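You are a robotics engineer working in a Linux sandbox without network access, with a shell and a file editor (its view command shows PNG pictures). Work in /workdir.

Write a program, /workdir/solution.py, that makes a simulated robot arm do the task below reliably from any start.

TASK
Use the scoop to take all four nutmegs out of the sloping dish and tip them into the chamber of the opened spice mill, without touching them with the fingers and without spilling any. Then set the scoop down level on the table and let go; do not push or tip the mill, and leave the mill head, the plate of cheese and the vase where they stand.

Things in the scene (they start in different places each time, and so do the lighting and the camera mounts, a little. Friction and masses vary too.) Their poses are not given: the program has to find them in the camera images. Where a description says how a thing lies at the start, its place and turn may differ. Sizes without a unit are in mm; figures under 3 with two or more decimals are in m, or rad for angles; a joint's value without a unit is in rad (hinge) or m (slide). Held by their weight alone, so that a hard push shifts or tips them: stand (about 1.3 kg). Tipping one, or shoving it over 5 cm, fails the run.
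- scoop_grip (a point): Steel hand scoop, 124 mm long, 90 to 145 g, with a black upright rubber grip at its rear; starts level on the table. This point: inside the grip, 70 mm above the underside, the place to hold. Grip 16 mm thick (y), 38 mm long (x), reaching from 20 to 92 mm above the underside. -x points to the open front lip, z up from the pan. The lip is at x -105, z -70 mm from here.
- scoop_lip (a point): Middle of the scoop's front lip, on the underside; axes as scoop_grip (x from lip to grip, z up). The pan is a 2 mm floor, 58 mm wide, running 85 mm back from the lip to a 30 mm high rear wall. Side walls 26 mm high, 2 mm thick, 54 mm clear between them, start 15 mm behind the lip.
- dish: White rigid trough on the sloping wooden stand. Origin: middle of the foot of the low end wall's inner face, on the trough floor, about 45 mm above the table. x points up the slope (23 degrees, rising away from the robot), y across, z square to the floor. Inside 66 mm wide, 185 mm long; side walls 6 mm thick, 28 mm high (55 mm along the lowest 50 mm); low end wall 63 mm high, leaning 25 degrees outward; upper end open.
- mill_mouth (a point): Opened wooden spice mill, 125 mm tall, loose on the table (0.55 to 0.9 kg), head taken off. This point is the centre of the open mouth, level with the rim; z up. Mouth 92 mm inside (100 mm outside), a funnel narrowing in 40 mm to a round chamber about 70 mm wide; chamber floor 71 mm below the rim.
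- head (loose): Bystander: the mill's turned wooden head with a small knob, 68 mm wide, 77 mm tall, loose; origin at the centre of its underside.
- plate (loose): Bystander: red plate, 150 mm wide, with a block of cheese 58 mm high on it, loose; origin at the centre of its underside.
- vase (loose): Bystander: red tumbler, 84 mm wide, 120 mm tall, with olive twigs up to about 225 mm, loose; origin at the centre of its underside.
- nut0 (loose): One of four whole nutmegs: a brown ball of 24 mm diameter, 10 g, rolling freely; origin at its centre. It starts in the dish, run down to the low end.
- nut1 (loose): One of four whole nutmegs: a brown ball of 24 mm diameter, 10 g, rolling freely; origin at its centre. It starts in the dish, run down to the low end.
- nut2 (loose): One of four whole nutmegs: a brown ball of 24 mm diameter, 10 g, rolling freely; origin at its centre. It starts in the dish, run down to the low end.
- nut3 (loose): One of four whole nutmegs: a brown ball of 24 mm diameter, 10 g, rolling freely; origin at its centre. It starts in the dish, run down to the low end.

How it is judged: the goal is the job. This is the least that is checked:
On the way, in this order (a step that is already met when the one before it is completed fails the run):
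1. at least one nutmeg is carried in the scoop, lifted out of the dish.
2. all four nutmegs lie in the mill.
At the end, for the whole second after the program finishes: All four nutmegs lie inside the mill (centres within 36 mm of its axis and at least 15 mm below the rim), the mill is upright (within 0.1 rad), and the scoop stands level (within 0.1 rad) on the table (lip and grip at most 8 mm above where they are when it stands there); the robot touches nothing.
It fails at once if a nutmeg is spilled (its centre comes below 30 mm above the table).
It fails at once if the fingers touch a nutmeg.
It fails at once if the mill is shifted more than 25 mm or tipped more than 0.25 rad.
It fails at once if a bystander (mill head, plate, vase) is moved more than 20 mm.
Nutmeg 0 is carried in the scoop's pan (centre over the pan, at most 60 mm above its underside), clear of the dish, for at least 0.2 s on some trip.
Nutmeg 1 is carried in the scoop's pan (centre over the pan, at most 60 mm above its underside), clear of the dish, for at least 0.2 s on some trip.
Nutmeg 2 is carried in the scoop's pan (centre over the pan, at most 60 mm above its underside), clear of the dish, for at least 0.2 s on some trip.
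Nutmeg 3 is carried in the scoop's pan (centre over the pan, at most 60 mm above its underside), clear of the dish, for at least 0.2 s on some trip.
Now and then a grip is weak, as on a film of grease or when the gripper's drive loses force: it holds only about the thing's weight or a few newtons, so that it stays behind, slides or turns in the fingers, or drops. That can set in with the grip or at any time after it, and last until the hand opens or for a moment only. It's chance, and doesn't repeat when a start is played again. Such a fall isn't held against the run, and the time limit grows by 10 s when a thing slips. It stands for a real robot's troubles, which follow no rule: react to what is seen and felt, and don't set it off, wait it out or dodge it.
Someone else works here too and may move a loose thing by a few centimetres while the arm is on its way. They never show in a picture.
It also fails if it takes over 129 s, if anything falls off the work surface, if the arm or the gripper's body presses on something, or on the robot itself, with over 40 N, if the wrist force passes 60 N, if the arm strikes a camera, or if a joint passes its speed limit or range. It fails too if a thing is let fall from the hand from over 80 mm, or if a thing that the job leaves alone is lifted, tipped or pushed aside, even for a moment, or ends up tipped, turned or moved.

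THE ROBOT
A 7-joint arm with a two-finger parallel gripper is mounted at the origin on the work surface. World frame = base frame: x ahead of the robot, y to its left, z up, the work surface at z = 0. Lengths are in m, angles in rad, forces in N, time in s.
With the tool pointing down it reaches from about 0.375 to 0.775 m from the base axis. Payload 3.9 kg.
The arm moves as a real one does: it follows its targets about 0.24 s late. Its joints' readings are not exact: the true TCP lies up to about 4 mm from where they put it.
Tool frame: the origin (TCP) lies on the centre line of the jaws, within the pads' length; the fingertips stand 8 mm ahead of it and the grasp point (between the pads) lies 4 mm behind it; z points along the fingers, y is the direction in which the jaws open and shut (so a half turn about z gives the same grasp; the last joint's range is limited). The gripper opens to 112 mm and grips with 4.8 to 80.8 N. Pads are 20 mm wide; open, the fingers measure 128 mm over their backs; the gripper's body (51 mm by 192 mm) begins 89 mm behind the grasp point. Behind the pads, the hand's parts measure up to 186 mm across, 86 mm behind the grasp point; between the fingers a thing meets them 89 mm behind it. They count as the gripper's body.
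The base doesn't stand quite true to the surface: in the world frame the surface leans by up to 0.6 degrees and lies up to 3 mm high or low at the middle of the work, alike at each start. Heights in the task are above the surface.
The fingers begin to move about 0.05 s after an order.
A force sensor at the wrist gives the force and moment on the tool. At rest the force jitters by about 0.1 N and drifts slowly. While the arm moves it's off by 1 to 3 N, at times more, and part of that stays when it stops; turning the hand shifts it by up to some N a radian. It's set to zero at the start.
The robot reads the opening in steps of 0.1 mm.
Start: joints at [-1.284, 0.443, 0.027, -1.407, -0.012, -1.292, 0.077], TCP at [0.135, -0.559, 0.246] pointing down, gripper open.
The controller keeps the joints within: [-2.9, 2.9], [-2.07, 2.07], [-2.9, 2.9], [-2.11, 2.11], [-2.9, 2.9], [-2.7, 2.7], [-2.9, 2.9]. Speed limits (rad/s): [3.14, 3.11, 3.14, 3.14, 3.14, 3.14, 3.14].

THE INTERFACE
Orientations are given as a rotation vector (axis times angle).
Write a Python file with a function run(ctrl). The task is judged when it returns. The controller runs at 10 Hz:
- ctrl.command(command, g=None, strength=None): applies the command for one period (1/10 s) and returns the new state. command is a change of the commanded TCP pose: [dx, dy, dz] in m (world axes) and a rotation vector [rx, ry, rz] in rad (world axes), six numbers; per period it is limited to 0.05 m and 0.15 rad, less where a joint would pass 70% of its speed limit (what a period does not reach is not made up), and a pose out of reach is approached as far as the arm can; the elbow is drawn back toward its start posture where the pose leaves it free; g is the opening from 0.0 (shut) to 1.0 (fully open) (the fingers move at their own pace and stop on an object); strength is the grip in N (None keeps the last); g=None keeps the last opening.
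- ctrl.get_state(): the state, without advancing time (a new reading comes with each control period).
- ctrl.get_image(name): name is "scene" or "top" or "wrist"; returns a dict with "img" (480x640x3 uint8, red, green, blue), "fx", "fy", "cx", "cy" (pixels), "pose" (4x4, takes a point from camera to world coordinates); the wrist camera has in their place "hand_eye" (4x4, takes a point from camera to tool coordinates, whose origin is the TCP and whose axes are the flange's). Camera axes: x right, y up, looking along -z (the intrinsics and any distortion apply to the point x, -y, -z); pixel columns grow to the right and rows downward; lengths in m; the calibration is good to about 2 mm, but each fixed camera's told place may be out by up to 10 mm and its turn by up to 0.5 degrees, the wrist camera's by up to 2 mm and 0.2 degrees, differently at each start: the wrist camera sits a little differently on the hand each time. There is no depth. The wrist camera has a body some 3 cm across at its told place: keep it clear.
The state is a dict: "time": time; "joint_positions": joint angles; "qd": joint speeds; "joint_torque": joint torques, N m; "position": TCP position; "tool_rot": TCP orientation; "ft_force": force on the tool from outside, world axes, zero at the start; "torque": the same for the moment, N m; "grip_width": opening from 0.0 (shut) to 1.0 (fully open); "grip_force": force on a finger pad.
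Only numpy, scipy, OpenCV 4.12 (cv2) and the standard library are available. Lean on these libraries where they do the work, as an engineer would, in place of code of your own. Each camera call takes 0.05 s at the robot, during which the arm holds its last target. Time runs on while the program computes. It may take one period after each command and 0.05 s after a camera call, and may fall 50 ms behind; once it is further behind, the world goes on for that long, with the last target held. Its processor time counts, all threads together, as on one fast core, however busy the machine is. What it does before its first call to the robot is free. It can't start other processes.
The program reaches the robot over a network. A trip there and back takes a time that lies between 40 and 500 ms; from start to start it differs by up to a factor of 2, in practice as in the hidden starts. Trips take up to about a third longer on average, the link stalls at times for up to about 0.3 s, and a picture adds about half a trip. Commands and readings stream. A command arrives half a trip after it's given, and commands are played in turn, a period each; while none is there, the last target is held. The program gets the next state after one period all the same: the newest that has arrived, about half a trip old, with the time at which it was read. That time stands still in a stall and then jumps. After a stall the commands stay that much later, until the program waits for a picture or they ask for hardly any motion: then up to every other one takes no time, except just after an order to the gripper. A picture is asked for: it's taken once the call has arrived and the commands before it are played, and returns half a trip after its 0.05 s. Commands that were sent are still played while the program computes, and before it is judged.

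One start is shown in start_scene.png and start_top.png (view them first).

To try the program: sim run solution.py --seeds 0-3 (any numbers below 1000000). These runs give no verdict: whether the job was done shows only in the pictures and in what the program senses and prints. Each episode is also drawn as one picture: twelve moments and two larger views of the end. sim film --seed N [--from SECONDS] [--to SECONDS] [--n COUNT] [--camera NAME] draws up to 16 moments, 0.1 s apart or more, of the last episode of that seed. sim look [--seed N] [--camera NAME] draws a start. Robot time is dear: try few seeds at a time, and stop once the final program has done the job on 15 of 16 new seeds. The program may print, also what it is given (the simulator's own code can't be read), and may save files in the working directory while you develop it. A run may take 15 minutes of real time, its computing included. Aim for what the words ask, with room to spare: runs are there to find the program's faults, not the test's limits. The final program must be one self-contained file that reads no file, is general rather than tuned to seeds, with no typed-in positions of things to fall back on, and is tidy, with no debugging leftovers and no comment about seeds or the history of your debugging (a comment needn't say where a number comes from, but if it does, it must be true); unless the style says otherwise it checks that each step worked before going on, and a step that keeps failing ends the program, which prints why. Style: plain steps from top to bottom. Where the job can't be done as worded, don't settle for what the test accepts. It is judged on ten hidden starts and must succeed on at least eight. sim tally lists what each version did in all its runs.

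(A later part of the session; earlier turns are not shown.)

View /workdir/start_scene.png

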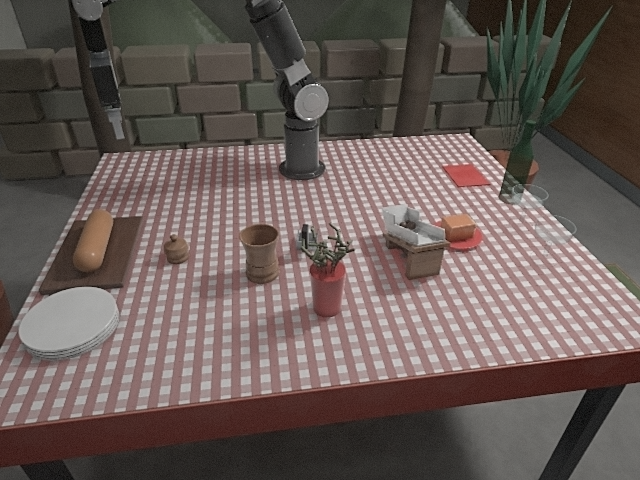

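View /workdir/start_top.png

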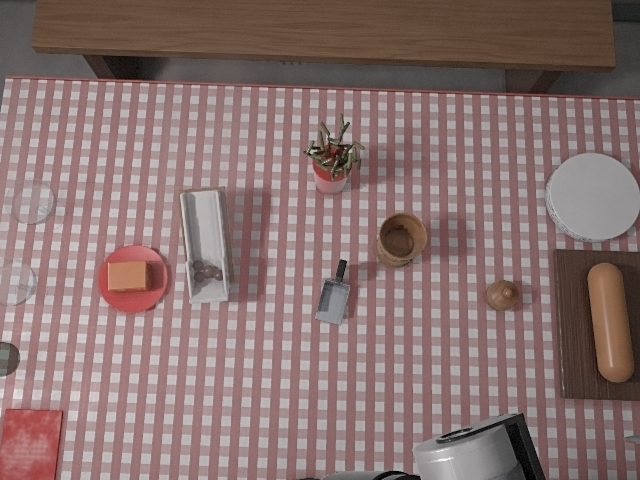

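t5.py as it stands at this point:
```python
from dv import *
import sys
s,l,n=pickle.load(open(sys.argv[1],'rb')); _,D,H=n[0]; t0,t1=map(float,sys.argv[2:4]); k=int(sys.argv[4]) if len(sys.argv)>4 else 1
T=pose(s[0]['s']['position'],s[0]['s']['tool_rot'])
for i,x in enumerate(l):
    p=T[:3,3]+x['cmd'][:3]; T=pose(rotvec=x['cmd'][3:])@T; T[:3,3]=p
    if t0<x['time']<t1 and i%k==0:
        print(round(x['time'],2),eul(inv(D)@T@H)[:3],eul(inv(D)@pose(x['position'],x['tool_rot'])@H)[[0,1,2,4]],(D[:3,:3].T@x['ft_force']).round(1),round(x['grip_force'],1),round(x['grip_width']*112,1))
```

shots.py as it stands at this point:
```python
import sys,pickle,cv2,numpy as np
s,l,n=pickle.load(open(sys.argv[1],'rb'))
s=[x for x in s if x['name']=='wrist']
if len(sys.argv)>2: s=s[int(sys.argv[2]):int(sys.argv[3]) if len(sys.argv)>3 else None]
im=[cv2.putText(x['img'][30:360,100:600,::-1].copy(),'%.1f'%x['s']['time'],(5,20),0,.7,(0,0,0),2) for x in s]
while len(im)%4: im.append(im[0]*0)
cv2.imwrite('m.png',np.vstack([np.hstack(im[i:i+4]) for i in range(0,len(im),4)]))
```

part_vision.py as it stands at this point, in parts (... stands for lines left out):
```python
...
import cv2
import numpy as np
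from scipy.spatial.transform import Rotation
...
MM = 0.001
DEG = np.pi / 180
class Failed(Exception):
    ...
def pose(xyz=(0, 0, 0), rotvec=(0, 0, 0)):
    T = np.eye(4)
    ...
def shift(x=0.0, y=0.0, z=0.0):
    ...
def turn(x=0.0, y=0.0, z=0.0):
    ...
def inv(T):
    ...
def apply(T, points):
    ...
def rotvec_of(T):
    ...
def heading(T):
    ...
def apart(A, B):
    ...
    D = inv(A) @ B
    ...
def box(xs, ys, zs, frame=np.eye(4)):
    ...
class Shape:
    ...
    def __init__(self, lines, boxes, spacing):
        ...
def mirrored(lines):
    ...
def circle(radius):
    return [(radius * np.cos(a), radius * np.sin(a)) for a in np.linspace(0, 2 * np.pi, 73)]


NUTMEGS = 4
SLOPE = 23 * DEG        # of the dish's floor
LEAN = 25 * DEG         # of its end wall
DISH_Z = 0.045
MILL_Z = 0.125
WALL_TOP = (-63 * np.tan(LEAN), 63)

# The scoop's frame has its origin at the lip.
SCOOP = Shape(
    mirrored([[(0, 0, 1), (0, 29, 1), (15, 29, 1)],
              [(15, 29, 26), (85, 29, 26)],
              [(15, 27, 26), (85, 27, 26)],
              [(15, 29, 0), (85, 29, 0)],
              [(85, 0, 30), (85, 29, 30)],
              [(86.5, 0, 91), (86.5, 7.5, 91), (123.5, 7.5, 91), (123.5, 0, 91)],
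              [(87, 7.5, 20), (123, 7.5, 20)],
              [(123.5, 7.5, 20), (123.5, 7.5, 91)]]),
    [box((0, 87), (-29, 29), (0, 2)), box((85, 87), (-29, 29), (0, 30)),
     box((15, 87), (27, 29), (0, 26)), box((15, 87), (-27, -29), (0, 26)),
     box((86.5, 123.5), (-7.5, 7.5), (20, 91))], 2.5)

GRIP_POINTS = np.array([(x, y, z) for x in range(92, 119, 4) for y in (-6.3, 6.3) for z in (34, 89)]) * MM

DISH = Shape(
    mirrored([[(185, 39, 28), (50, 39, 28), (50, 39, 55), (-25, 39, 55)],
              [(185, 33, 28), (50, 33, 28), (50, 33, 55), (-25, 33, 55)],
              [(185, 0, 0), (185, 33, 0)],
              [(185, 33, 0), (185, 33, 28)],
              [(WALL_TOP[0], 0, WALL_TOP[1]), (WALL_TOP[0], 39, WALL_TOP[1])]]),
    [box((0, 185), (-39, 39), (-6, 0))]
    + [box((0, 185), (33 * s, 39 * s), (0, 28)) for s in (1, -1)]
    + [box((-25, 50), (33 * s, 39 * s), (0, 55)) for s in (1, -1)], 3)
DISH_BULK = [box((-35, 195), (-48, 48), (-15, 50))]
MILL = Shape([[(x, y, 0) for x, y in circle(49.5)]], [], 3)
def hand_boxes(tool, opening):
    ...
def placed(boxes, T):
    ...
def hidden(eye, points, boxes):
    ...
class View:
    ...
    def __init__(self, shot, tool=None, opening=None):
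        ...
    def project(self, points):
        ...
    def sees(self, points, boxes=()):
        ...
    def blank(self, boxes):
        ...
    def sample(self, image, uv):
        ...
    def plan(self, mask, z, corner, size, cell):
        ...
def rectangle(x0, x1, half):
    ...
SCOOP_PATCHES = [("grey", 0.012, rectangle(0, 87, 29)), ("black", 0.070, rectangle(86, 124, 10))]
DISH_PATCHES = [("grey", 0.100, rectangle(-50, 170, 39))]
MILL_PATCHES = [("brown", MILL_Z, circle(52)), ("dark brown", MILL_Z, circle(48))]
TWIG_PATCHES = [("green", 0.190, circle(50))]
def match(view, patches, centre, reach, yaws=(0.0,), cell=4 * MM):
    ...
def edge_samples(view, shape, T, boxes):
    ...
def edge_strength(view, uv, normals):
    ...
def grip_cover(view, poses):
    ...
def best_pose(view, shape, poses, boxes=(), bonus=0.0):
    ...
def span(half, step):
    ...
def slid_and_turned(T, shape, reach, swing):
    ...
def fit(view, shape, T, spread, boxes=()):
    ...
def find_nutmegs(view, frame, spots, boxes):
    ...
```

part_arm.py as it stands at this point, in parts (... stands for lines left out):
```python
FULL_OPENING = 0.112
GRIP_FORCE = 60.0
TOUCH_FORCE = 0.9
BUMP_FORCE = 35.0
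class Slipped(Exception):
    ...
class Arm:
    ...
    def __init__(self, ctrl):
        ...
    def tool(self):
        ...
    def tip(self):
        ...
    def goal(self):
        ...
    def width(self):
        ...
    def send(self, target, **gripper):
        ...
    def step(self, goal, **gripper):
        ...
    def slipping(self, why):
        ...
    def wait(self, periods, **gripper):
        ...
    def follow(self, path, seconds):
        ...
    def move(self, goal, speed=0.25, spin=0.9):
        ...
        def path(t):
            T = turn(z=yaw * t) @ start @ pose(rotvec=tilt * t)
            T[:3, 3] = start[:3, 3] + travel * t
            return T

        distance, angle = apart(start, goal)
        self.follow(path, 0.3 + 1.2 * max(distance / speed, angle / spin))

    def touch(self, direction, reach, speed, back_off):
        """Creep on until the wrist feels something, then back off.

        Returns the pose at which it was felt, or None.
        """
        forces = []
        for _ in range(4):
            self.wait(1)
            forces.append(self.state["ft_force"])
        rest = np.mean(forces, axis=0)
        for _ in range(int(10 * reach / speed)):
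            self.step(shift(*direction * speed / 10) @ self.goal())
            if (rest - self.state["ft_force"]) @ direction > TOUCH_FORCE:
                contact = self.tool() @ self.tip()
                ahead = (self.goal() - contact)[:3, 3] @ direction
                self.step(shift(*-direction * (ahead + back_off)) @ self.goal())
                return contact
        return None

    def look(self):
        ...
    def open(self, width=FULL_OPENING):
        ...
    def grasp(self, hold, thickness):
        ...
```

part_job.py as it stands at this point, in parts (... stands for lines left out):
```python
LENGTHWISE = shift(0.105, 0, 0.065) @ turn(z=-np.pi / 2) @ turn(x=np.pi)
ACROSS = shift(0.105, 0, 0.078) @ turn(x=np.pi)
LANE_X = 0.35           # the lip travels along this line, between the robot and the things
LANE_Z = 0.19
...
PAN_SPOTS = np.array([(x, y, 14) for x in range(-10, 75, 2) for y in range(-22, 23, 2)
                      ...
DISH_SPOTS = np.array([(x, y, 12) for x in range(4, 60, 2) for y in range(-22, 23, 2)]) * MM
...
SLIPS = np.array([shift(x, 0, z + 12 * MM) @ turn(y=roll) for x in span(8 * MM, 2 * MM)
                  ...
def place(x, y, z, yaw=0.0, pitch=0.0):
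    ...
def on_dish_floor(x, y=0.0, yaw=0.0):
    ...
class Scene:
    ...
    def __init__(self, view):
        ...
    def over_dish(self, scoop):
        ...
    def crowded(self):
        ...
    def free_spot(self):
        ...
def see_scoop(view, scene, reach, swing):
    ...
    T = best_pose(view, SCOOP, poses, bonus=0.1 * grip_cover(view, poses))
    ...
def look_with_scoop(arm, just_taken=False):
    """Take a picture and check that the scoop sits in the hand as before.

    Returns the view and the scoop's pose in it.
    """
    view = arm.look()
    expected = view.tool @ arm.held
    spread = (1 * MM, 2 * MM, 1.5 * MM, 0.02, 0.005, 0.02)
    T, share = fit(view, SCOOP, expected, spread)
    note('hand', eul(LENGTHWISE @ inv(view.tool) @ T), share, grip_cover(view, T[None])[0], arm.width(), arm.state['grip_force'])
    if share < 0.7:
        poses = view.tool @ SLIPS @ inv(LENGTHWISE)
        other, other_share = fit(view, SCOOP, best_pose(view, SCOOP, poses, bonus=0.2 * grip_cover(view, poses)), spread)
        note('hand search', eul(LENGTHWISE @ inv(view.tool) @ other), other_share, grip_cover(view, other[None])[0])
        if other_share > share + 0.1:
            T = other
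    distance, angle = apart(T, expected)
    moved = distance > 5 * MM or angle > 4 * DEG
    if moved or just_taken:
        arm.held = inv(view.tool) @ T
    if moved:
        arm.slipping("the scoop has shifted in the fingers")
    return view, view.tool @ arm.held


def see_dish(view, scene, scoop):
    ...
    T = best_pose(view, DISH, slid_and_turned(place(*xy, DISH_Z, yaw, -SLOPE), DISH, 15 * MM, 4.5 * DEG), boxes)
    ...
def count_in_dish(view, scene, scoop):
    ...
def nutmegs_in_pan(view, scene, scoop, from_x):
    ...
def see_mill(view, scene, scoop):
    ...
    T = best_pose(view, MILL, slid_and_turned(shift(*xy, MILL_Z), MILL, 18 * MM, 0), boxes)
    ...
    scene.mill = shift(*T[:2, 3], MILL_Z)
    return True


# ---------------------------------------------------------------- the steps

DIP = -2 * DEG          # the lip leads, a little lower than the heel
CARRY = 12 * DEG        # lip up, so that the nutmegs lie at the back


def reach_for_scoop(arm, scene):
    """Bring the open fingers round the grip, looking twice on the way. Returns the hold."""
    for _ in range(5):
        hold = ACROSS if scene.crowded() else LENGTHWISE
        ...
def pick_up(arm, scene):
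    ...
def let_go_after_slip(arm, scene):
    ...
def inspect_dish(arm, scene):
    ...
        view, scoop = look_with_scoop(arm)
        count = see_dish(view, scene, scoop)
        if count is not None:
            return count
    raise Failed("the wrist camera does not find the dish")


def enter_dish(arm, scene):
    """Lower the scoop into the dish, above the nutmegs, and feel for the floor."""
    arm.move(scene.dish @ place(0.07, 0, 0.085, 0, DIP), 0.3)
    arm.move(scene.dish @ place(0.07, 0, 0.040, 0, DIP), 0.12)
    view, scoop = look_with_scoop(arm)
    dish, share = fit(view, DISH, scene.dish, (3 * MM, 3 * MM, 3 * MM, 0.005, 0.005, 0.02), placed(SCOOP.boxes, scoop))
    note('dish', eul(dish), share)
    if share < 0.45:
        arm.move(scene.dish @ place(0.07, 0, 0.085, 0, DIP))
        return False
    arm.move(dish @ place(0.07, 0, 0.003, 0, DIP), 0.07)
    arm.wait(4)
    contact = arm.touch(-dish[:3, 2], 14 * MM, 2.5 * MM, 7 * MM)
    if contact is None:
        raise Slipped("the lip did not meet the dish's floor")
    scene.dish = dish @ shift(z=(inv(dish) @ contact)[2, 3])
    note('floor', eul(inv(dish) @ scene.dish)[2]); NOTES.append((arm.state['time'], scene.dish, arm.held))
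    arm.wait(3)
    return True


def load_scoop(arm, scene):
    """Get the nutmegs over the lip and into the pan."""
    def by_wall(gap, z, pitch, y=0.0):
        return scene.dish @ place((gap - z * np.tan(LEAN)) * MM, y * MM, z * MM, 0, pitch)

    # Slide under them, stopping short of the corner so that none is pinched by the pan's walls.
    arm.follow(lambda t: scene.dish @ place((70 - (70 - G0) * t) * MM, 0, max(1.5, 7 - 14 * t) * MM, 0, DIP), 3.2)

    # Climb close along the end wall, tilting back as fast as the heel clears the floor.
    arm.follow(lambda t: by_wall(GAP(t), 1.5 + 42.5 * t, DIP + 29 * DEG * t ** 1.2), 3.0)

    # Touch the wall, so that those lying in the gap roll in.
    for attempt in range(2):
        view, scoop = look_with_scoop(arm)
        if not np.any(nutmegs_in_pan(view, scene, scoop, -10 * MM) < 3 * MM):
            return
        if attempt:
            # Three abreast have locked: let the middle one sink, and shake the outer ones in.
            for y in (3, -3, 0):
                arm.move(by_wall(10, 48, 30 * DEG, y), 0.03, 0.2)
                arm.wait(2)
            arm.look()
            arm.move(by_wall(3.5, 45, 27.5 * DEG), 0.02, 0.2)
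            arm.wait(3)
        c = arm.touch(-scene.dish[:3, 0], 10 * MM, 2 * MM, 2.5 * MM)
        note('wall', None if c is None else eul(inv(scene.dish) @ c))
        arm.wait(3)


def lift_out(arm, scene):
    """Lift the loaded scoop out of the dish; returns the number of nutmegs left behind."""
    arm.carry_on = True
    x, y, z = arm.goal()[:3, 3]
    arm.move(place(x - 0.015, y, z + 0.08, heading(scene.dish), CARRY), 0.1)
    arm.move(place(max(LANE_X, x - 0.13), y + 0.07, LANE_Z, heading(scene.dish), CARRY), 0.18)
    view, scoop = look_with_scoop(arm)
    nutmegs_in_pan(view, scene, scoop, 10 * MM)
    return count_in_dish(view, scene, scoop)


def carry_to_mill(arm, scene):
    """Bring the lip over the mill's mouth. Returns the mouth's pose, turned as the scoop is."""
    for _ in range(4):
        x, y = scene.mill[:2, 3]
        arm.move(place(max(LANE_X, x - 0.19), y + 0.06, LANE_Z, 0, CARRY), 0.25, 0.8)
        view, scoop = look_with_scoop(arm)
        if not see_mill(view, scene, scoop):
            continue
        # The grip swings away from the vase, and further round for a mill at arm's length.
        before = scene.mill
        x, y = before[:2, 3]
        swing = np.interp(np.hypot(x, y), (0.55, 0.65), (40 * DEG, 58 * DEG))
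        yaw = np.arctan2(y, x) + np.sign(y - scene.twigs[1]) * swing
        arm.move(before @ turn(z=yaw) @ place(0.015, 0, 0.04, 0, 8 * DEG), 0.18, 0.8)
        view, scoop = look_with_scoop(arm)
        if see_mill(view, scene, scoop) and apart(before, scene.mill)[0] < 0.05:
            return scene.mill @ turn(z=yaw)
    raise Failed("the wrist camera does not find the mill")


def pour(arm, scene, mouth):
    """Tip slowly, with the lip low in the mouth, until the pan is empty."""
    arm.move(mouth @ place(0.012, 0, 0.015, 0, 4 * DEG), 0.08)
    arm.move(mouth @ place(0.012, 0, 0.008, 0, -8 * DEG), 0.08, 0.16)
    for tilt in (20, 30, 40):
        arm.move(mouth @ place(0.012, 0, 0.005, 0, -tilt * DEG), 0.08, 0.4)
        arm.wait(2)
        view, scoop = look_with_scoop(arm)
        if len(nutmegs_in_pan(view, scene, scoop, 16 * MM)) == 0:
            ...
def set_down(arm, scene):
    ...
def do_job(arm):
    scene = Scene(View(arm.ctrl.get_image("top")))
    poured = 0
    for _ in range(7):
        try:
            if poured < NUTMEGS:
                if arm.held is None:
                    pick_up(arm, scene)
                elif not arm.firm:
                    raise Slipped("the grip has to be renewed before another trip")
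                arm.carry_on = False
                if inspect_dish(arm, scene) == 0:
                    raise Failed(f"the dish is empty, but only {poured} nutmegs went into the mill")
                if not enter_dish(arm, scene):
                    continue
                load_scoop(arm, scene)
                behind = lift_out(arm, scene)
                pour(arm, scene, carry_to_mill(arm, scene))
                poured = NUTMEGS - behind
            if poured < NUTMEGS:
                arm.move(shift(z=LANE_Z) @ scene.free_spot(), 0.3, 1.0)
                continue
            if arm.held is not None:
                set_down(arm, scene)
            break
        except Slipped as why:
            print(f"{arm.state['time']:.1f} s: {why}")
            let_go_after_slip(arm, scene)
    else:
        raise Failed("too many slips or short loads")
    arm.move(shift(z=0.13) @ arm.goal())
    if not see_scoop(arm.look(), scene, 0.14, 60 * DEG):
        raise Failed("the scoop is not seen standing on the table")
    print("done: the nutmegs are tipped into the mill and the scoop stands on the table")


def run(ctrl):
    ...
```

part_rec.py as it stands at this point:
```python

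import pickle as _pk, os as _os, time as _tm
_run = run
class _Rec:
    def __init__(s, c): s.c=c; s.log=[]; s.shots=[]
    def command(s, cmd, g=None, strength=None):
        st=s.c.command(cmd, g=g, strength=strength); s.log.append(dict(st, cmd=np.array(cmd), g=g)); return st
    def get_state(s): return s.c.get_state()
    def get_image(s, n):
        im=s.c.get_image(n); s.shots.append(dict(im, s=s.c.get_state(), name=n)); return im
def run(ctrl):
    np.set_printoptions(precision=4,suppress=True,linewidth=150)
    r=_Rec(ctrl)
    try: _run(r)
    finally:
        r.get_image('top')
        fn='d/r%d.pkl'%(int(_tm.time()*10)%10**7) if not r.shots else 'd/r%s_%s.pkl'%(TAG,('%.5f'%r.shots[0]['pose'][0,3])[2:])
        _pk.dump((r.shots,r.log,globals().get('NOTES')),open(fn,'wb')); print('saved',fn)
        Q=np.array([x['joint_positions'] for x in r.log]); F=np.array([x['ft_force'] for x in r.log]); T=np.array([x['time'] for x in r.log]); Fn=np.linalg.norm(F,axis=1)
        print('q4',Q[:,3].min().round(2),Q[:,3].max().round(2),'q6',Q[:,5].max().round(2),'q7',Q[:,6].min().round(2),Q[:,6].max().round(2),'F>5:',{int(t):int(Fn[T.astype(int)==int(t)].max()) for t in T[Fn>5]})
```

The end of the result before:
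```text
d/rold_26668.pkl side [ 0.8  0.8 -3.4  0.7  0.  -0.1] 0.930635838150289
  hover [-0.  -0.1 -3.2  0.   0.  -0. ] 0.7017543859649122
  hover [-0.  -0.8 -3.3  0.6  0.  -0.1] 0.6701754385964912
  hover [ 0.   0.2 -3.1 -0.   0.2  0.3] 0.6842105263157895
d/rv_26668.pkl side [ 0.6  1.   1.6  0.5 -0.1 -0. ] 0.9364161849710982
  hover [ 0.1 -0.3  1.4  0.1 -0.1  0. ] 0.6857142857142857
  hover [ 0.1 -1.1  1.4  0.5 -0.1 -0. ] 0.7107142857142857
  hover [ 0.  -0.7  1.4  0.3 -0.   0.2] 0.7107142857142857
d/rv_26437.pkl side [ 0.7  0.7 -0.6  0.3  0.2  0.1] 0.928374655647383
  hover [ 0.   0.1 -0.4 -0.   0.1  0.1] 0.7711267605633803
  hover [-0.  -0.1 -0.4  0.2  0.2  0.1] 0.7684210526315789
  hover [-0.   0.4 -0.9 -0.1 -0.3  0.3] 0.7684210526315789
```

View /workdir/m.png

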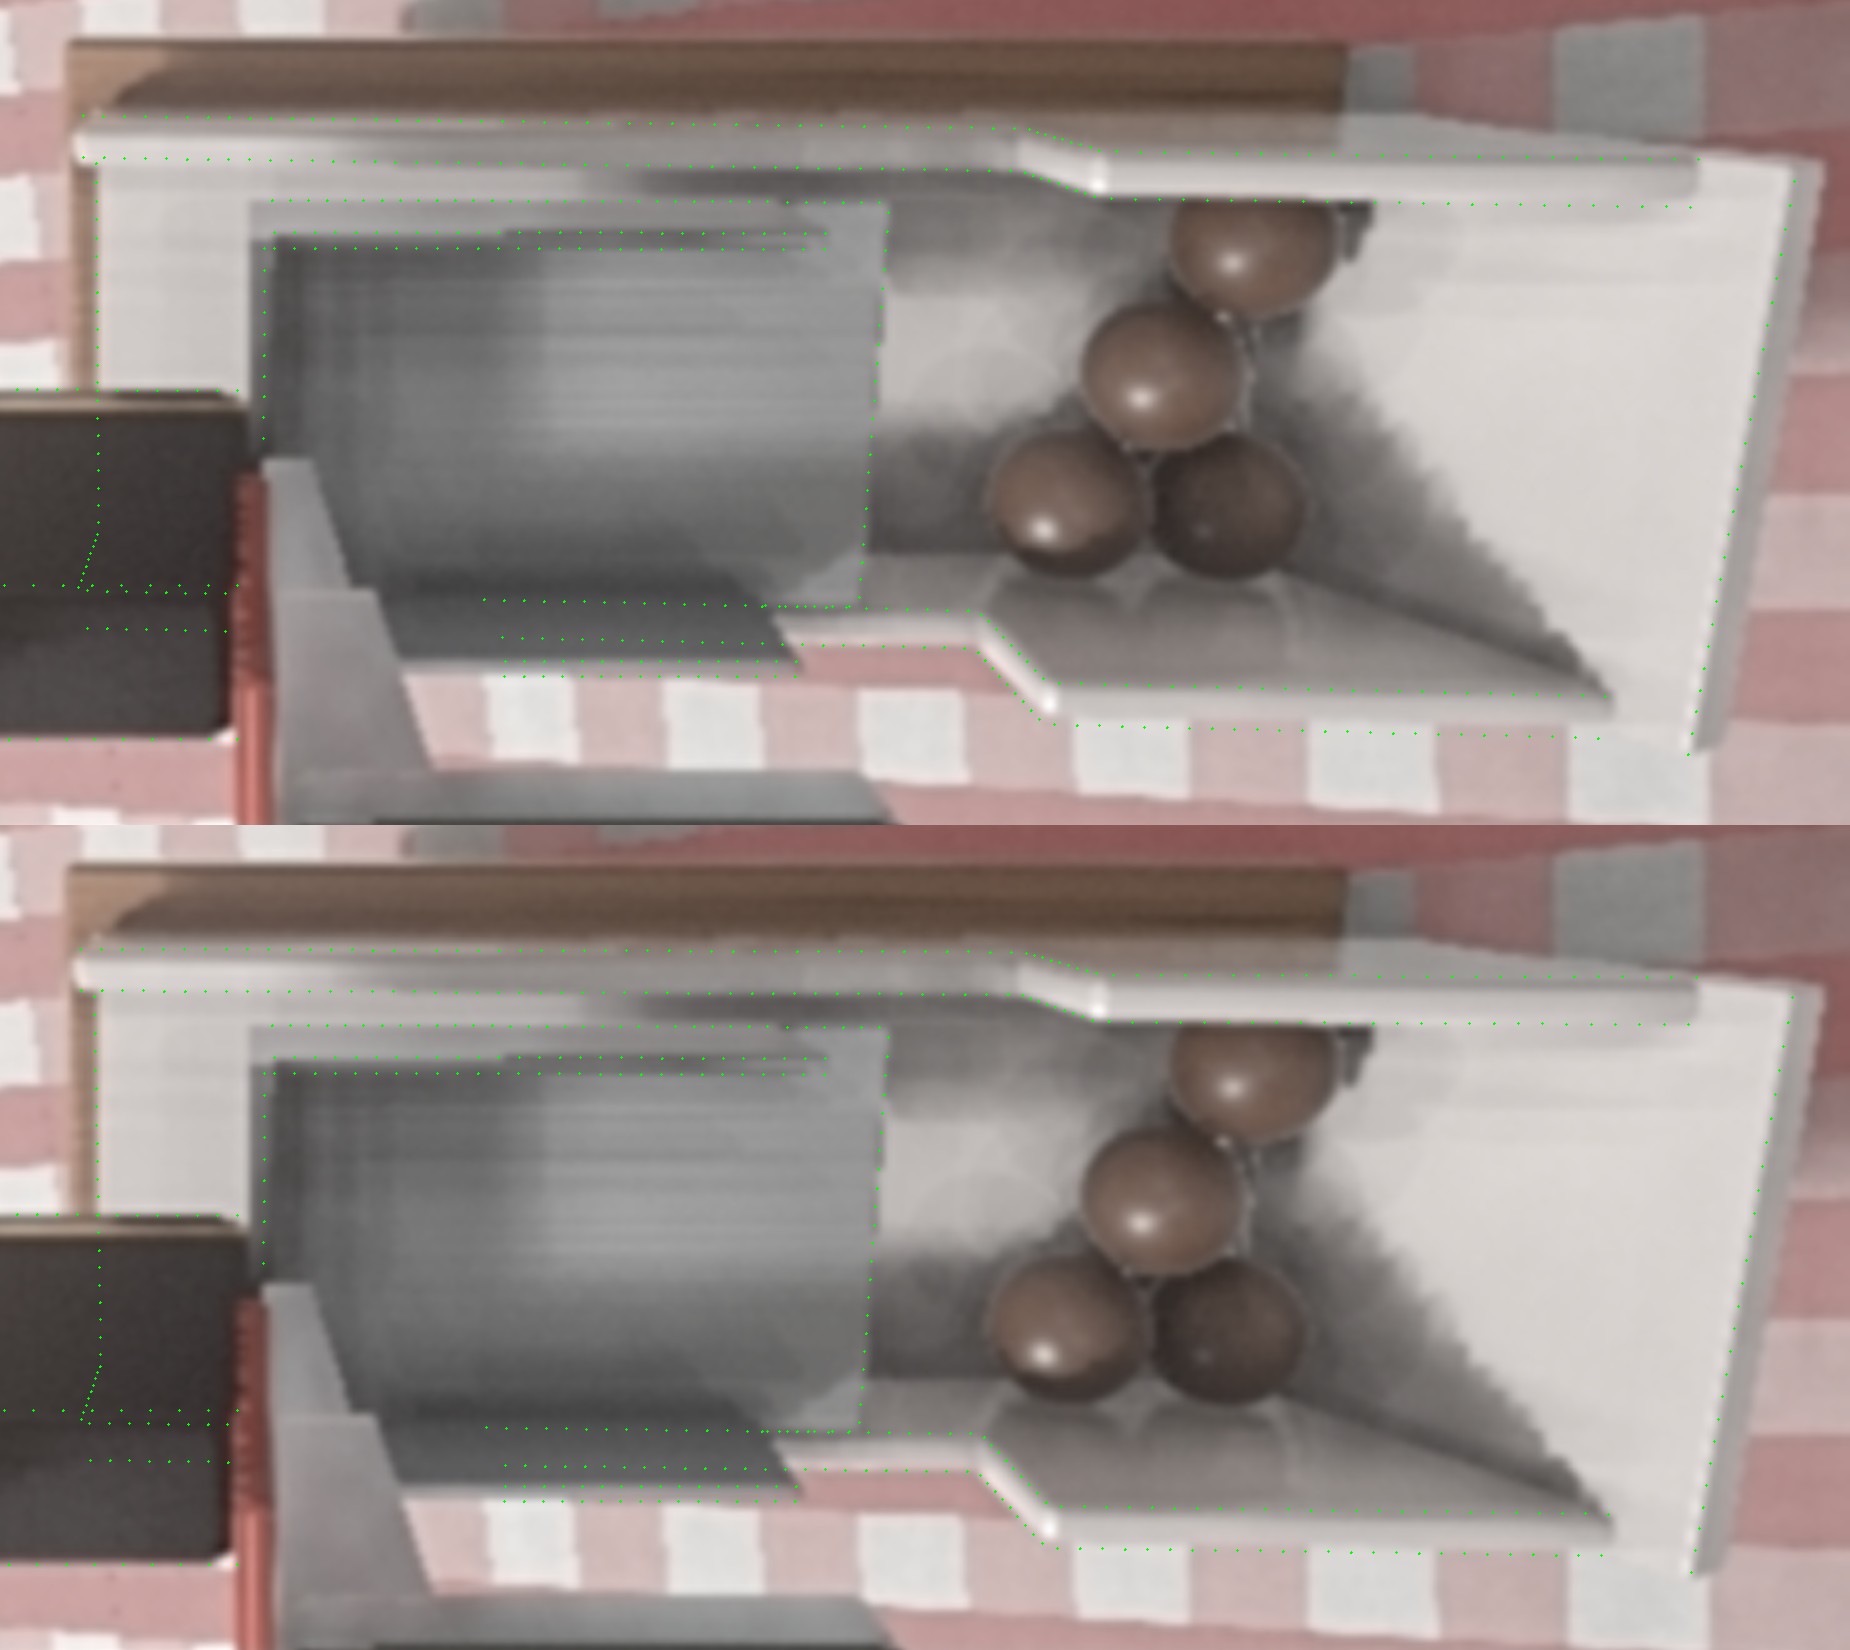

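```bash
cd /workdir; python3 - <<'E'
def rep(a,b):
    global s
    assert s.count(a)==1,a
    s=s.replace(a,b)
s=open('part_vision.py').read()
rep('''    mirrored([[(185, 39, 28), (50, 39, 28), (50, 39, 55), (-25, 39, 55)],
              [(185, 33, 28), (50, 33, 28), (50, 33, 55), (-25, 33, 55)],''','''    mirrored([[(185, 38.6, 27.6), (50, 38.6, 27.6), (50, 38.6, 54.6), (-25, 38.6, 54.6)],
              [(185, 33.3, 27.6), (50, 33.3, 27.6), (50, 33.3, 54.6), (-25, 33.3, 54.6)],''')
rep('''    + [box((0, 185), (33 * s, 39 * s), (0, 28)) for s in (1, -1)]
    + [box((-25, 50), (33 * s, 39 * s), (0, 55)) for s in (1, -1)], 3)''','''    + [box((0, 185), (33.3 * s, 38.6 * s), (0, 27.6)) for s in (1, -1)]
    + [box((-25, 50), (33.3 * s, 38.6 * s), (0, 54.6)) for s in (1, -1)], 3)''')
rep("# The scoop's frame has its origin at the lip.","# The scoop's frame has its origin at the lip. Rounded edges are drawn a little inside.")
open('part_vision.py','w').write(s)

s=open('part_arm.py').read()
a=s.index('    def touch('); b=s.index('    def look(')
s=s[:a]+'''    def force(self, periods):
        """The mean wrist force while the arm stands."""
        readings = []
        for _ in range(periods):
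            self.wait(1)
            readings.append(self.state["ft_force"])
        return np.mean(readings, axis=0)

    def touch(self, direction, reach, speed, back_off, free=None):
        """Creep on until the scoop meets something ahead, then back off.

        A wall beside the scoop is given way to; free is the wrist force with nothing touched.
        Returns the scoop's pose at the contact, or None.
        """
        rest = self.force(4)
        free = rest if free is None else free
        across, side = self.goal()[:3, 1], 0.0
        for _ in range(int(10 * reach / speed)):
            give = np.sign(side) * 0.15 * MM if abs(side) > TOUCH_FORCE else 0.0
            self.step(shift(*direction * speed / 10 + across * give) @ self.goal())
            side = (self.state["ft_force"] - free) @ across
            if (rest - self.state["ft_force"]) @ direction > TOUCH_FORCE + 0.7 * max(0, abs(side) - 0.3):
                contact = self.tool() @ self.tip()
                ahead = (self.goal() - contact)[:3, 3] @ direction
                self.step(shift(*-direction * (ahead + back_off)) @ self.goal())
                return contact
        return None

'''+s[b:]
open('part_arm.py','w').write(s)

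s=open('part_job.py').read()
rep("spread = (1 * MM, 2 * MM, 1.5 * MM, 0.02, 0.005, 0.02)","spread = (1 * MM, 2 * MM, 1.5 * MM, 0.02, 0.005, 0.004)")
a=s.index('def enter_dish'); b=s.index('def lift_out')
s=s[:a]+'''def load_scoop(arm, scene):
    """Get the nutmegs over the lip and into the pan. Returns False if it had to back out."""
    def in_dish(x, z, pitch=DIP, y=0.0):
        return scene.dish @ place(x * MM, y * MM, z * MM, 0, pitch)

    def by_wall(gap, z, pitch, y=0.0):
        return in_dish(gap - z * np.tan(LEAN), z, pitch, y)

    def back_out(why):
        print(f"{why}; backing out of the dish")
        arm.move(in_dish(60, 40), 0.06, 0.3)
        arm.move(in_dish(70, 85))
        return False

    # Line up with the dish, above the nutmegs.
    arm.move(in_dish(70, 85), 0.3)
    arm.move(in_dish(70, 40), 0.12)
    view, scoop = look_with_scoop(arm)
    dish, share = fit(view, DISH, scene.dish, (3 * MM, 1 * MM, 1 * MM, 0.001, 0.001, 0.001), placed(SCOOP.boxes, scoop))
    note('dish', eul(dish), share)
    if share < 0.45:
        return back_out("the dish is not where it was")
    scene.dish = dish
    free = arm.force(2)

    # Feel for the floor.
    arm.move(in_dish(70, 3), 0.06)
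    arm.wait(4)
    contact = arm.touch(-dish[:3, 2], 14 * MM, 2.5 * MM, 7 * MM, free)
    if contact is None:
        raise Slipped("the lip did not meet the dish's floor")
    scene.dish = dish @ shift(y=(inv(dish) @ arm.goal())[1, 3], z=(inv(dish) @ contact)[2, 3])
    note('floor', eul(inv(dish) @ scene.dish)[1:3]); NOTES.append((arm.state['time'], scene.dish, arm.held))
    arm.wait(3)

    # Slide under the nutmegs, stopping short of the corner so that the pan's walls pinch none.
    arm.follow(lambda t: in_dish(70 - (70 - G0) * t, max(1.0, 7 - 16 * t)), 3.2)

    # Climb close along the end wall, tilting back as fast as the heel clears the floor.
    arm.follow(lambda t: by_wall(GAP(t), 1 + 43 * t, DIP + 29 * DEG * t ** 1.2), 3.0)

    # Touch the wall, so that the nutmegs lying in the gap roll in.
    for locked in (False, True):
        view, scoop = look_with_scoop(arm)
        note('load', (arm.state["ft_force"] - free).round(1))
        if np.linalg.norm(arm.state["ft_force"] - free) > WEDGED_FORCE:
            return back_out("the scoop is wedged")
        if not np.any(nutmegs_in_pan(view, scene, scoop, -10 * MM) < (-1 if locked else 3) * MM):
            break
        if locked:
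            # Three abreast hold one another: let the middle one sink, and shake the others in.
            for y in (3, -3, 0):
                arm.move(by_wall(10, 48, 30 * DEG, y), 0.03, 0.2)
                arm.wait(2)
            if DEV_LOOK: arm.look()
            arm.move(by_wall(3.5, 45, 27.5 * DEG), 0.02, 0.2)
            arm.wait(3)
        c = arm.touch(-dish[:3, 0], 9 * MM, 2 * MM, 2.5 * MM)
        note('wall', None if c is None else eul(inv(scene.dish) @ c))
        arm.wait(3)
    return True


'''+s[b:]
rep('''                if not enter_dish(arm, scene):
                    continue
                load_scoop(arm, scene)
''','''                if not load_scoop(arm, scene):
                    continue
''')
rep("CARRY = 12 * DEG ","WEDGED_FORCE = 6.0\nCARRY = 12 * DEG ")
open('part_job.py','w').write(s)

s=open('part_rec.py').read()
rep("        st=s.c.command(cmd, g=g, strength=strength);","        st=inject(s,cmd,g,strength);")
s=s.replace("class _Rec:",'''INJ=None; _st={}
def inject(s,cmd,g,strength):
    t=s.c.get_state()['time']
    if INJ and NOTES and 'over' not in _st and t>NOTES[0][0]+INJ[1]:
        if 'on' not in _st: print('INJECT',INJ,t); _st['on']=1
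        if g is not None and g>0: _st['over']=1
        elif INJ[0]=='weak': strength=4.8
        elif INJ[0]=='drop': g=.45
    return s.c.command(cmd, g=g, strength=strength)
class _Rec:''')
open('part_rec.py','w').write(s)
E
sh mk.sh
var(){ sed "s/^INJ=None/INJ=$2/; s/^TAG=.v./TAG='$1'/" dev.py > dev_$1.py; }
var a "('weak',5.8)"; var b "('drop',11.5)"
sim run dev_a.py --seeds 2 | cut -c1-170 | grep -v '[0-9] hand \['; sim run dev_b.py --seeds 3 | cut -c1-170| grep -v '[0-9] hand \['
```

```text
seed 2: ran (114.56 s, 1.32 s of it while the program computed)
  peaks (forces smoothed over 0.04 s; joint_speed as a share of its limit): {'wrist_N': 16.0, 'joint_speed': 0.38}; upsets: ['scoop was moved 19 mm at 5.3 s']
  printed:
    0.0 top 0.729 0.603 0.665 0.234 [488. 180.  -4.] [424.   0.   8.] [ 608. -208.] [0.728 0.024]
    3.8 twigs [0.704 0.02 ] 0.35
    3.8 scoop [415.1   7.7   0.    1.8  -0.    0. ] 0.763 0.884 0.8266253
    6.2 scoop [430.2  -1.1  -0.    1.8  -0.   -0. ] 0.807 0.866 0.7761579
    9.1 twigs [0.692 0.016] 0.24
    9.1 scoop [430.8  -2.1   0.    1.9   0.    0. ] 0.691 0.771 0.7487793
    11.5 scoop [428.7  -3.1   0.    1.   -0.    0. ] 0.636 0.732 0.861084
    13.9 closed 0.015 59.96
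    20.6 twigs [0.68  0.028] 0.048
    20.6 scoop [335.  -11.   -0.   -0.2  -0.    0. ] 0.732 0.895 0.8604911
    23.1 scoop [334.  -11.2  -0.   -0.2  -0.   -0. ] 0.726 0.881 0.7589286
    25.7 closed 0.037 59.995
    31.5 dish [480.3 181.7  46.5  -7.7 -23.1  -0.1] 0.665 0.913
    31.5 in dish [[8, -22], [8, 20], [20, -2], [28, 18]]
    34.8 dish [479.7 181.6  47.   -7.7 -23.1  -0.1] 0.742
    40.0 floor [ 0.2 -2.1]
    INJECT ('weak', 5.8) 45.8667
    46.4 s: the grip lost its force
    52.4 twigs [0.704 0.032] 0.333
    52.4 scoop in dish [-3.7 -0.4 14.4  0.6 10.1  0.2] 0.727 0.96428573
    54.9 scoop in dish [10.7  0.  -0.1  0.1  0.1 -0.1] 0.785 0.75
    57.0 twigs [0.708 0.032] 0.33
    57.0 scoop in dish [11.5  1.1  0.1  0.3  0.  -0.2] 0.647 0.7354911
    59.5 scoop in dish [ 9.5 -0.5 -0.3 -0.1  0.1 -0.3] 0.793 0.75
    62.1 closed 0.037 60.0
    65.5 hand search [-1.   3.1  0.4 -0.1 -0.   0.2] 0.828 0.75
    68.7 dish [478.3 183.3  46.3  -7.6 -23.1  -0. ] 0.682 0.925
    68.7 in dish [[6, -22], [8, 0], [24, 20], [26, -10]]
    71.6 dish [478.4 182.4  46.1  -7.6 -23.1  -0. ] 0.711
    76.8 floor [ 0.  -1.8]
    84.5 load [ 0.5 -0.3 -0.4]
    84.5 pan [[70, -12], [8, 4], [30, 16], [4, -20]]
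    88.0 pan [[48, 0], [68, -8], [32, -14], [68, 14]]
    88.0 in dish []
    91.6 mill [ 598.7 -206.9  124.6] 0.776 0.875
    95.0 mill [ 602.  -210.   124.9] 0.373 0.837
    99.9 pan []
    109.1 table [330.  -14.2   0.3  -0.   -0.   -0.1]
    112.3 scoop [329.8 -13.7   0.    0.1  -0.   -0. ] 0.686 0.849 0.75
    done: the nutmegs are tipped into the mill and the scoop stands on the table
    saved d/ra_26887.pkl
    q4 -2.04 -0.73 q6 -0.48 q7 0.01 2.71 F>5: {13: 8, 14: 8, 40: 11, 77: 9, 109: 16}
seed 2 drawn, picture: /workdir/pics/film_12_2.png
1 run
seed 3: ran (55.83 s, 1.04 s of it while the program computed)
  peaks (forces smoothed over 0.04 s; joint_speed as a share of its limit): {'wrist_N': 8.26, 'joint_speed': 0.31}; upsets: ['scoop was moved 25 mm at 2.5 s']
  printed:
    0.0 top 0.718 0.572 0.744 0.297 [ 488. -220.    0.] [424. -52.   8.] [576. 132.] [ 0.716 -0.056]
    3.5 twigs [ 0.704 -0.048] 0.367
    3.5 scoop [427.3 -27.   -0.    8.9  -0.    0. ] 0.706 0.43 0.75
    5.1 twigs [ 0.704 -0.044] 0.352
    5.1 scoop [428.  -34.1  -0.   19.8  -0.   -0. ] 0.696 0.781 0.75334823
    7.3 scoop [427.1 -35.8  -0.   19.1  -0.   -0. ] 0.68 0.777 0.8327637
    9.9 closed 0.037 59.991
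    14.8 dish [ 484.5 -217.8   47.6    0.6  -23.3   -0.1] 0.649 0.965
    14.8 in dish [[8, -22], [8, 20], [20, 0], [30, 20]]
    17.8 dish [ 483.6 -216.8   47.3    0.6  -23.3   -0.1] 0.707
    24.0 floor [-0.  -4.6]
    31.6 load [ 0.1  0.1 -0.5]
    31.6 pan [[38, -8], [0, 8], [-2, -18], [40, 16]]
    33.2 wall [-18.9  -0.2  44.   -0.   27.2  -0. ]
    34.5 load [ 0.2  0.2 -0.4]
    34.5 pan [[46, 16], [70, -8], [48, -8], [70, 14]]
    INJECT ('drop', 11.5) 35.4917
    the grip lost its force; carrying on
    38.0 hand search [  0.7  -3.4   7.1   0.    0.  -10.7] 0.341 0.25
    38.0 pan []
    38.0 in dish [[32, -14], [44, 12], [4, 16], [4, -10]]
    41.2 hand search [ -0.4  -3.4   7.2   0.1  -0.  -10.6] 0.311 0.25
    41.2 mill [580.6 141.3 124.9] 0.798 0.972
    44.3 hand search [ -0.1 -18.3  11.6   0.   -0.  -24. ] 0.186 0.2857143
    44.3 mill [581.1 136.5 125.1] 0.331 0.939
    49.2 hand search [  0.2  33.  -19.    0.    0.   22.6] 0.193 0.2857143
    49.2 pan [[16, -10], [16, 14], [32, -2]]
    51.4 hand search [  0.1 -19.1  11.8   0.    0.  -23.7] 0.175 0.25
    51.4 pan [[16, -10], [16, 14], [32, -16]]
    53.7 hand search [ -0.1 -20.2  14.5   0.   -0.  -24.2] 0.272 0.25
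    53.7 pan [[16, -10], [16, 12]]
    stopped: nutmegs stay in the tipped scoop
    saved d/rb_28249.pkl
    q4 -1.87 -0.7 q6 -0.51 q7 0.08 2.0 F>5: {24: 8}
seed 3 drawn, picture: /workdir/pics/film_13_3.png
1 run
```

```bash
cd /workdir; python3 t5.py d/rb_28249.pkl 21 33.5 2; python3 shots.py d/ra_26887.pkl 9 21
```

View /workdir/m.png

```text
21.17 [70.   0.   4.3] [70.4 -0.5  6.8 -2. ] [-0.5 -0.1 -1.2] 60.0 37.4
21.4 [70.   0.   3.8] [70.7 -0.6  6.5 -2.1] [-0.5 -0.2 -1.1] 60.0 37.4
21.59 [70.   0.   3.3] [70.7 -0.5  6.  -2. ] [-0.6 -0.1 -1.1] 60.0 37.4
21.8 [70.   0.   2.8] [70.2 -0.4  5.  -2. ] [-0.4 -0.1 -1.2] 60.0 37.4
22.0 [70.   0.   2.3] [70.2 -0.4  4.5 -2. ] [-0.5 -0.  -1.3] 60.0 37.4
22.19 [70.   0.   1.8] [70.2 -0.4  4.  -2. ] [-0.5 -0.1 -1.2] 60.0 37.4
22.39 [70.   0.   1.3] [70.3 -0.4  3.6 -2. ] [-0.5  0.  -1.2] 60.0 37.4
22.59 [70.   0.   0.8] [70.2 -0.5  3.1 -2. ] [-0.5 -0.1 -1.1] 60.0 37.4
22.78 [70.   0.   0.3] [70.2 -0.4  2.6 -2. ] [-0.4 -0.  -1.2] 60.0 37.4
22.97 [70.   0.  -0.2] [70.2 -0.5  2.1 -2. ] [-0.3 -0.  -1.2] 60.0 37.4
23.18 [70.   0.  -0.7] [70.3 -0.4  1.6 -2. ] [-0.3  0.  -1.1] 60.0 37.4
23.4 [70.   0.  -1.2] [70.2 -0.4  1.  -2. ] [-0.3 -0.1 -1.4] 60.0 37.4
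23.58 [70.   0.  -1.7] [70.2 -0.4  0.6 -2. ] [-0.5 -0.1 -1.4] 60.0 37.4
23.74 [70.   0.  -2.2] [70.2 -0.5  0.2 -2. ] [-0.4  0.1 -0.6] 60.0 37.4
23.97 [70.  0.  7.] [70.4 -0.6 -0.1 -2. ] [-0.2 -0.1  2.2] 60.0 37.4
24.16 [70.  0.  7.] [70.5 -0.8 -0.5 -2. ] [ 0.  -0.4  5.2] 60.0 37.4
24.4 [69.8  0.   6.9] [70.7 -1.  -0.8 -2. ] [ 0.3 -0.2  8.3] 60.0 37.4
24.56 [68.1  0.   6.5] [70.5 -1.2 -0.7 -2. ] [2.1 0.3 7.2] 60.0 37.4
24.79 [65.   0.   5.7] [68.6 -0.   3.  -1.8] [-0.6  0.  -1.3] 60.0 37.4
24.99 [60.8  0.   4.7] [69.9 -0.2  6.2 -2. ] [-0.6  0.3 -1.3] 60.0 37.4
25.2 [55.9  0.   3.5] [67.8 -0.2  7.1 -1.9] [-0.5  0.1 -1.1] 60.0 37.4
25.4 [50.8  0.   2.2] [63.8 -0.9  7.  -1.7] [-0.4  0.1 -1.2] 60.0 37.4
25.59 [45.7  0.   1. ] [61.  -1.3  5.9 -1.9] [-0.4 -0.2 -1.1] 60.0 37.4
25.8 [40.5  0.   1. ] [56.8 -0.6  4.4 -1.9] [-0.2  0.1 -1.1] 60.0 37.4
26.0 [35.4  0.   1. ] [52.  -0.5  3.1 -2. ] [-0.7  0.1 -1.6] 60.0 37.4
26.18 [30.3  0.   1. ] [47.4 -0.4  2.1 -2. ] [-0.3  0.1 -1.4] 60.0 37.4
26.32 [25.2  0.   1. ] [43.8 -0.4  1.7 -2. ] [-0.4 -0.  -1.5] 60.0 37.4
26.59 [20.1  0.   1. ] [37.1 -0.4  1.6 -2. ] [-0.2 -0.2 -1.3] 60.0 37.4
26.8 [15.2  0.   1. ] [31.7 -0.5  1.6 -2. ] [-0.2 -0.2 -1.6] 60.0 37.4
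27.0 [10.9  0.   1. ] [26.6 -0.5  1.6 -2. ] [ 0.3  0.1 -1.5] 60.0 37.4
27.17 [7.8 0.  1. ] [23.  -0.2  1.6 -2.1] [ 0.4  0.4 -1.2] 60.0 37.4
27.4 [6.2 0.  1. ] [16.3 -0.6  1.6 -2. ] [ 0.1  0.4 -1.8] 60.0 37.4
27.57 [6.1 0.  1.1] [12.5 -0.7  1.7 -2. ] [-0.2  0.  -2.1] 60.0 37.4
27.77 [4.8 0.  2.4] [ 9.3 -0.3  1.6 -2. ] [-0.4 -0.3 -1.5] 60.0 37.4
27.99 [2.3 0.  4.7] [ 7.1 -0.1  1.5 -2. ] [-0.5 -0.2 -1.5] 60.0 37.4
28.16 [-0.2  0.   7.9] [ 6.9  0.1  1.5 -2. ] [-0.5 -0.1 -1.6] 60.0 37.4
28.4 [-1.9  0.  11.5] [ 4.2 -0.1  2.5 -1.7] [-0.8  0.  -1.6] 60.0 37.4
28.57 [-3.6  0.  15.2] [ 3.9 -1.2  6.6 -1. ] [-0.2  0.1 -1.6] 60.0 37.4
28.79 [-5.3  0.  18.8] [ 1.8 -0.5  9.   0.7] [-0.3  0.  -1.5] 60.0 37.4
28.93 [-7.   0.  22.5] [-0.  -0.2 10.3  2.1] [-0.6 -0.1 -1.8] 60.0 37.4
29.2 [-8.7  0.  26.1] [-2.9 -0.  14.7  5.2] [-0.8 -0.1 -1.8] 60.0 37.4
29.4 [-10.4   0.   29.8] [-4.6 -0.2 18.4  7.6] [-0.4  0.1 -1.3] 60.0 37.4
29.54 [-12.1   0.   33.5] [-5.8 -0.2 21.   9.3] [-0.7 -0.1 -1.5] 60.0 37.4
29.79 [-13.8   0.   37.1] [-8.  -0.2 25.6 12.6] [-0.8  0.1 -1.7] 60.0 37.4
30.0 [-15.3   0.   40.2] [-10.   -0.9  29.6  15.4] [-0.5 -0.1 -1.6] 60.0 37.4
30.2 [-16.4   0.   42.6] [-12.4  -2.4  33.9  18.1] [-0.2  1.  -1.6] 60.0 37.4
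30.4 [-16.9   0.   43.8] [-14.1  -2.5  37.6  20.9] [ 0.1  1.7 -1.2] 60.0 37.4
30.6 [-17.   0.  44.] [-15.4  -2.   40.4  23.4] [-0.6 -0.2 -1.5] 60.0 37.4
30.76 [-17.   0.  44.] [-16.   -1.2  42.1  25. ] [-0.6 -0.2 -1.7] 60.0 37.4
31.68 [-17.   0.  44.] [-16.1   0.9  44.3  27. ] [-0.6  0.  -1.8] 60.0 37.4
31.89 [-17.   0.  44.] [-16.5  -0.3  44.6  27. ] [-0.6 -0.2 -1.8] 60.0 37.4
32.12 [-17.2   0.   44. ] [-16.7  -0.4  44.6  27. ] [-0.6  0.  -1.7] 60.0 37.4
32.29 [-17.6   0.   44. ] [-16.6  -0.6  44.5  27. ] [-0.8  0.  -1.7] 60.0 37.4
32.48 [-18.   0.  44.] [-16.5  -0.7  44.3  27. ] [-0.8 -0.1 -1.7] 60.0 37.4
32.66 [-18.4   0.   44. ] [-16.4  -0.7  44.2  27. ] [-0.8 -0.1 -1.7] 60.0 37.4
32.92 [-18.8   0.   44. ] [-17.   -0.6  44.1  27.1] [-0.7 -0.1 -1.4] 60.0 37.4
33.12 [-19.2   0.   44. ] [-18.9  -0.2  44.   27.2] [ 1.6  0.  -1. ] 60.0 37.4
33.33 [-16.4   0.   44. ] [-18.9  -0.2  43.9  27.2] [ 2.  -0.3 -1.1] 60.0 37.4
33.49 [-16.4   0.   44. ] [-19.   -0.2  44.4  27.1] [ 1.  -0.1 -1.6] 60.0 37.4
```

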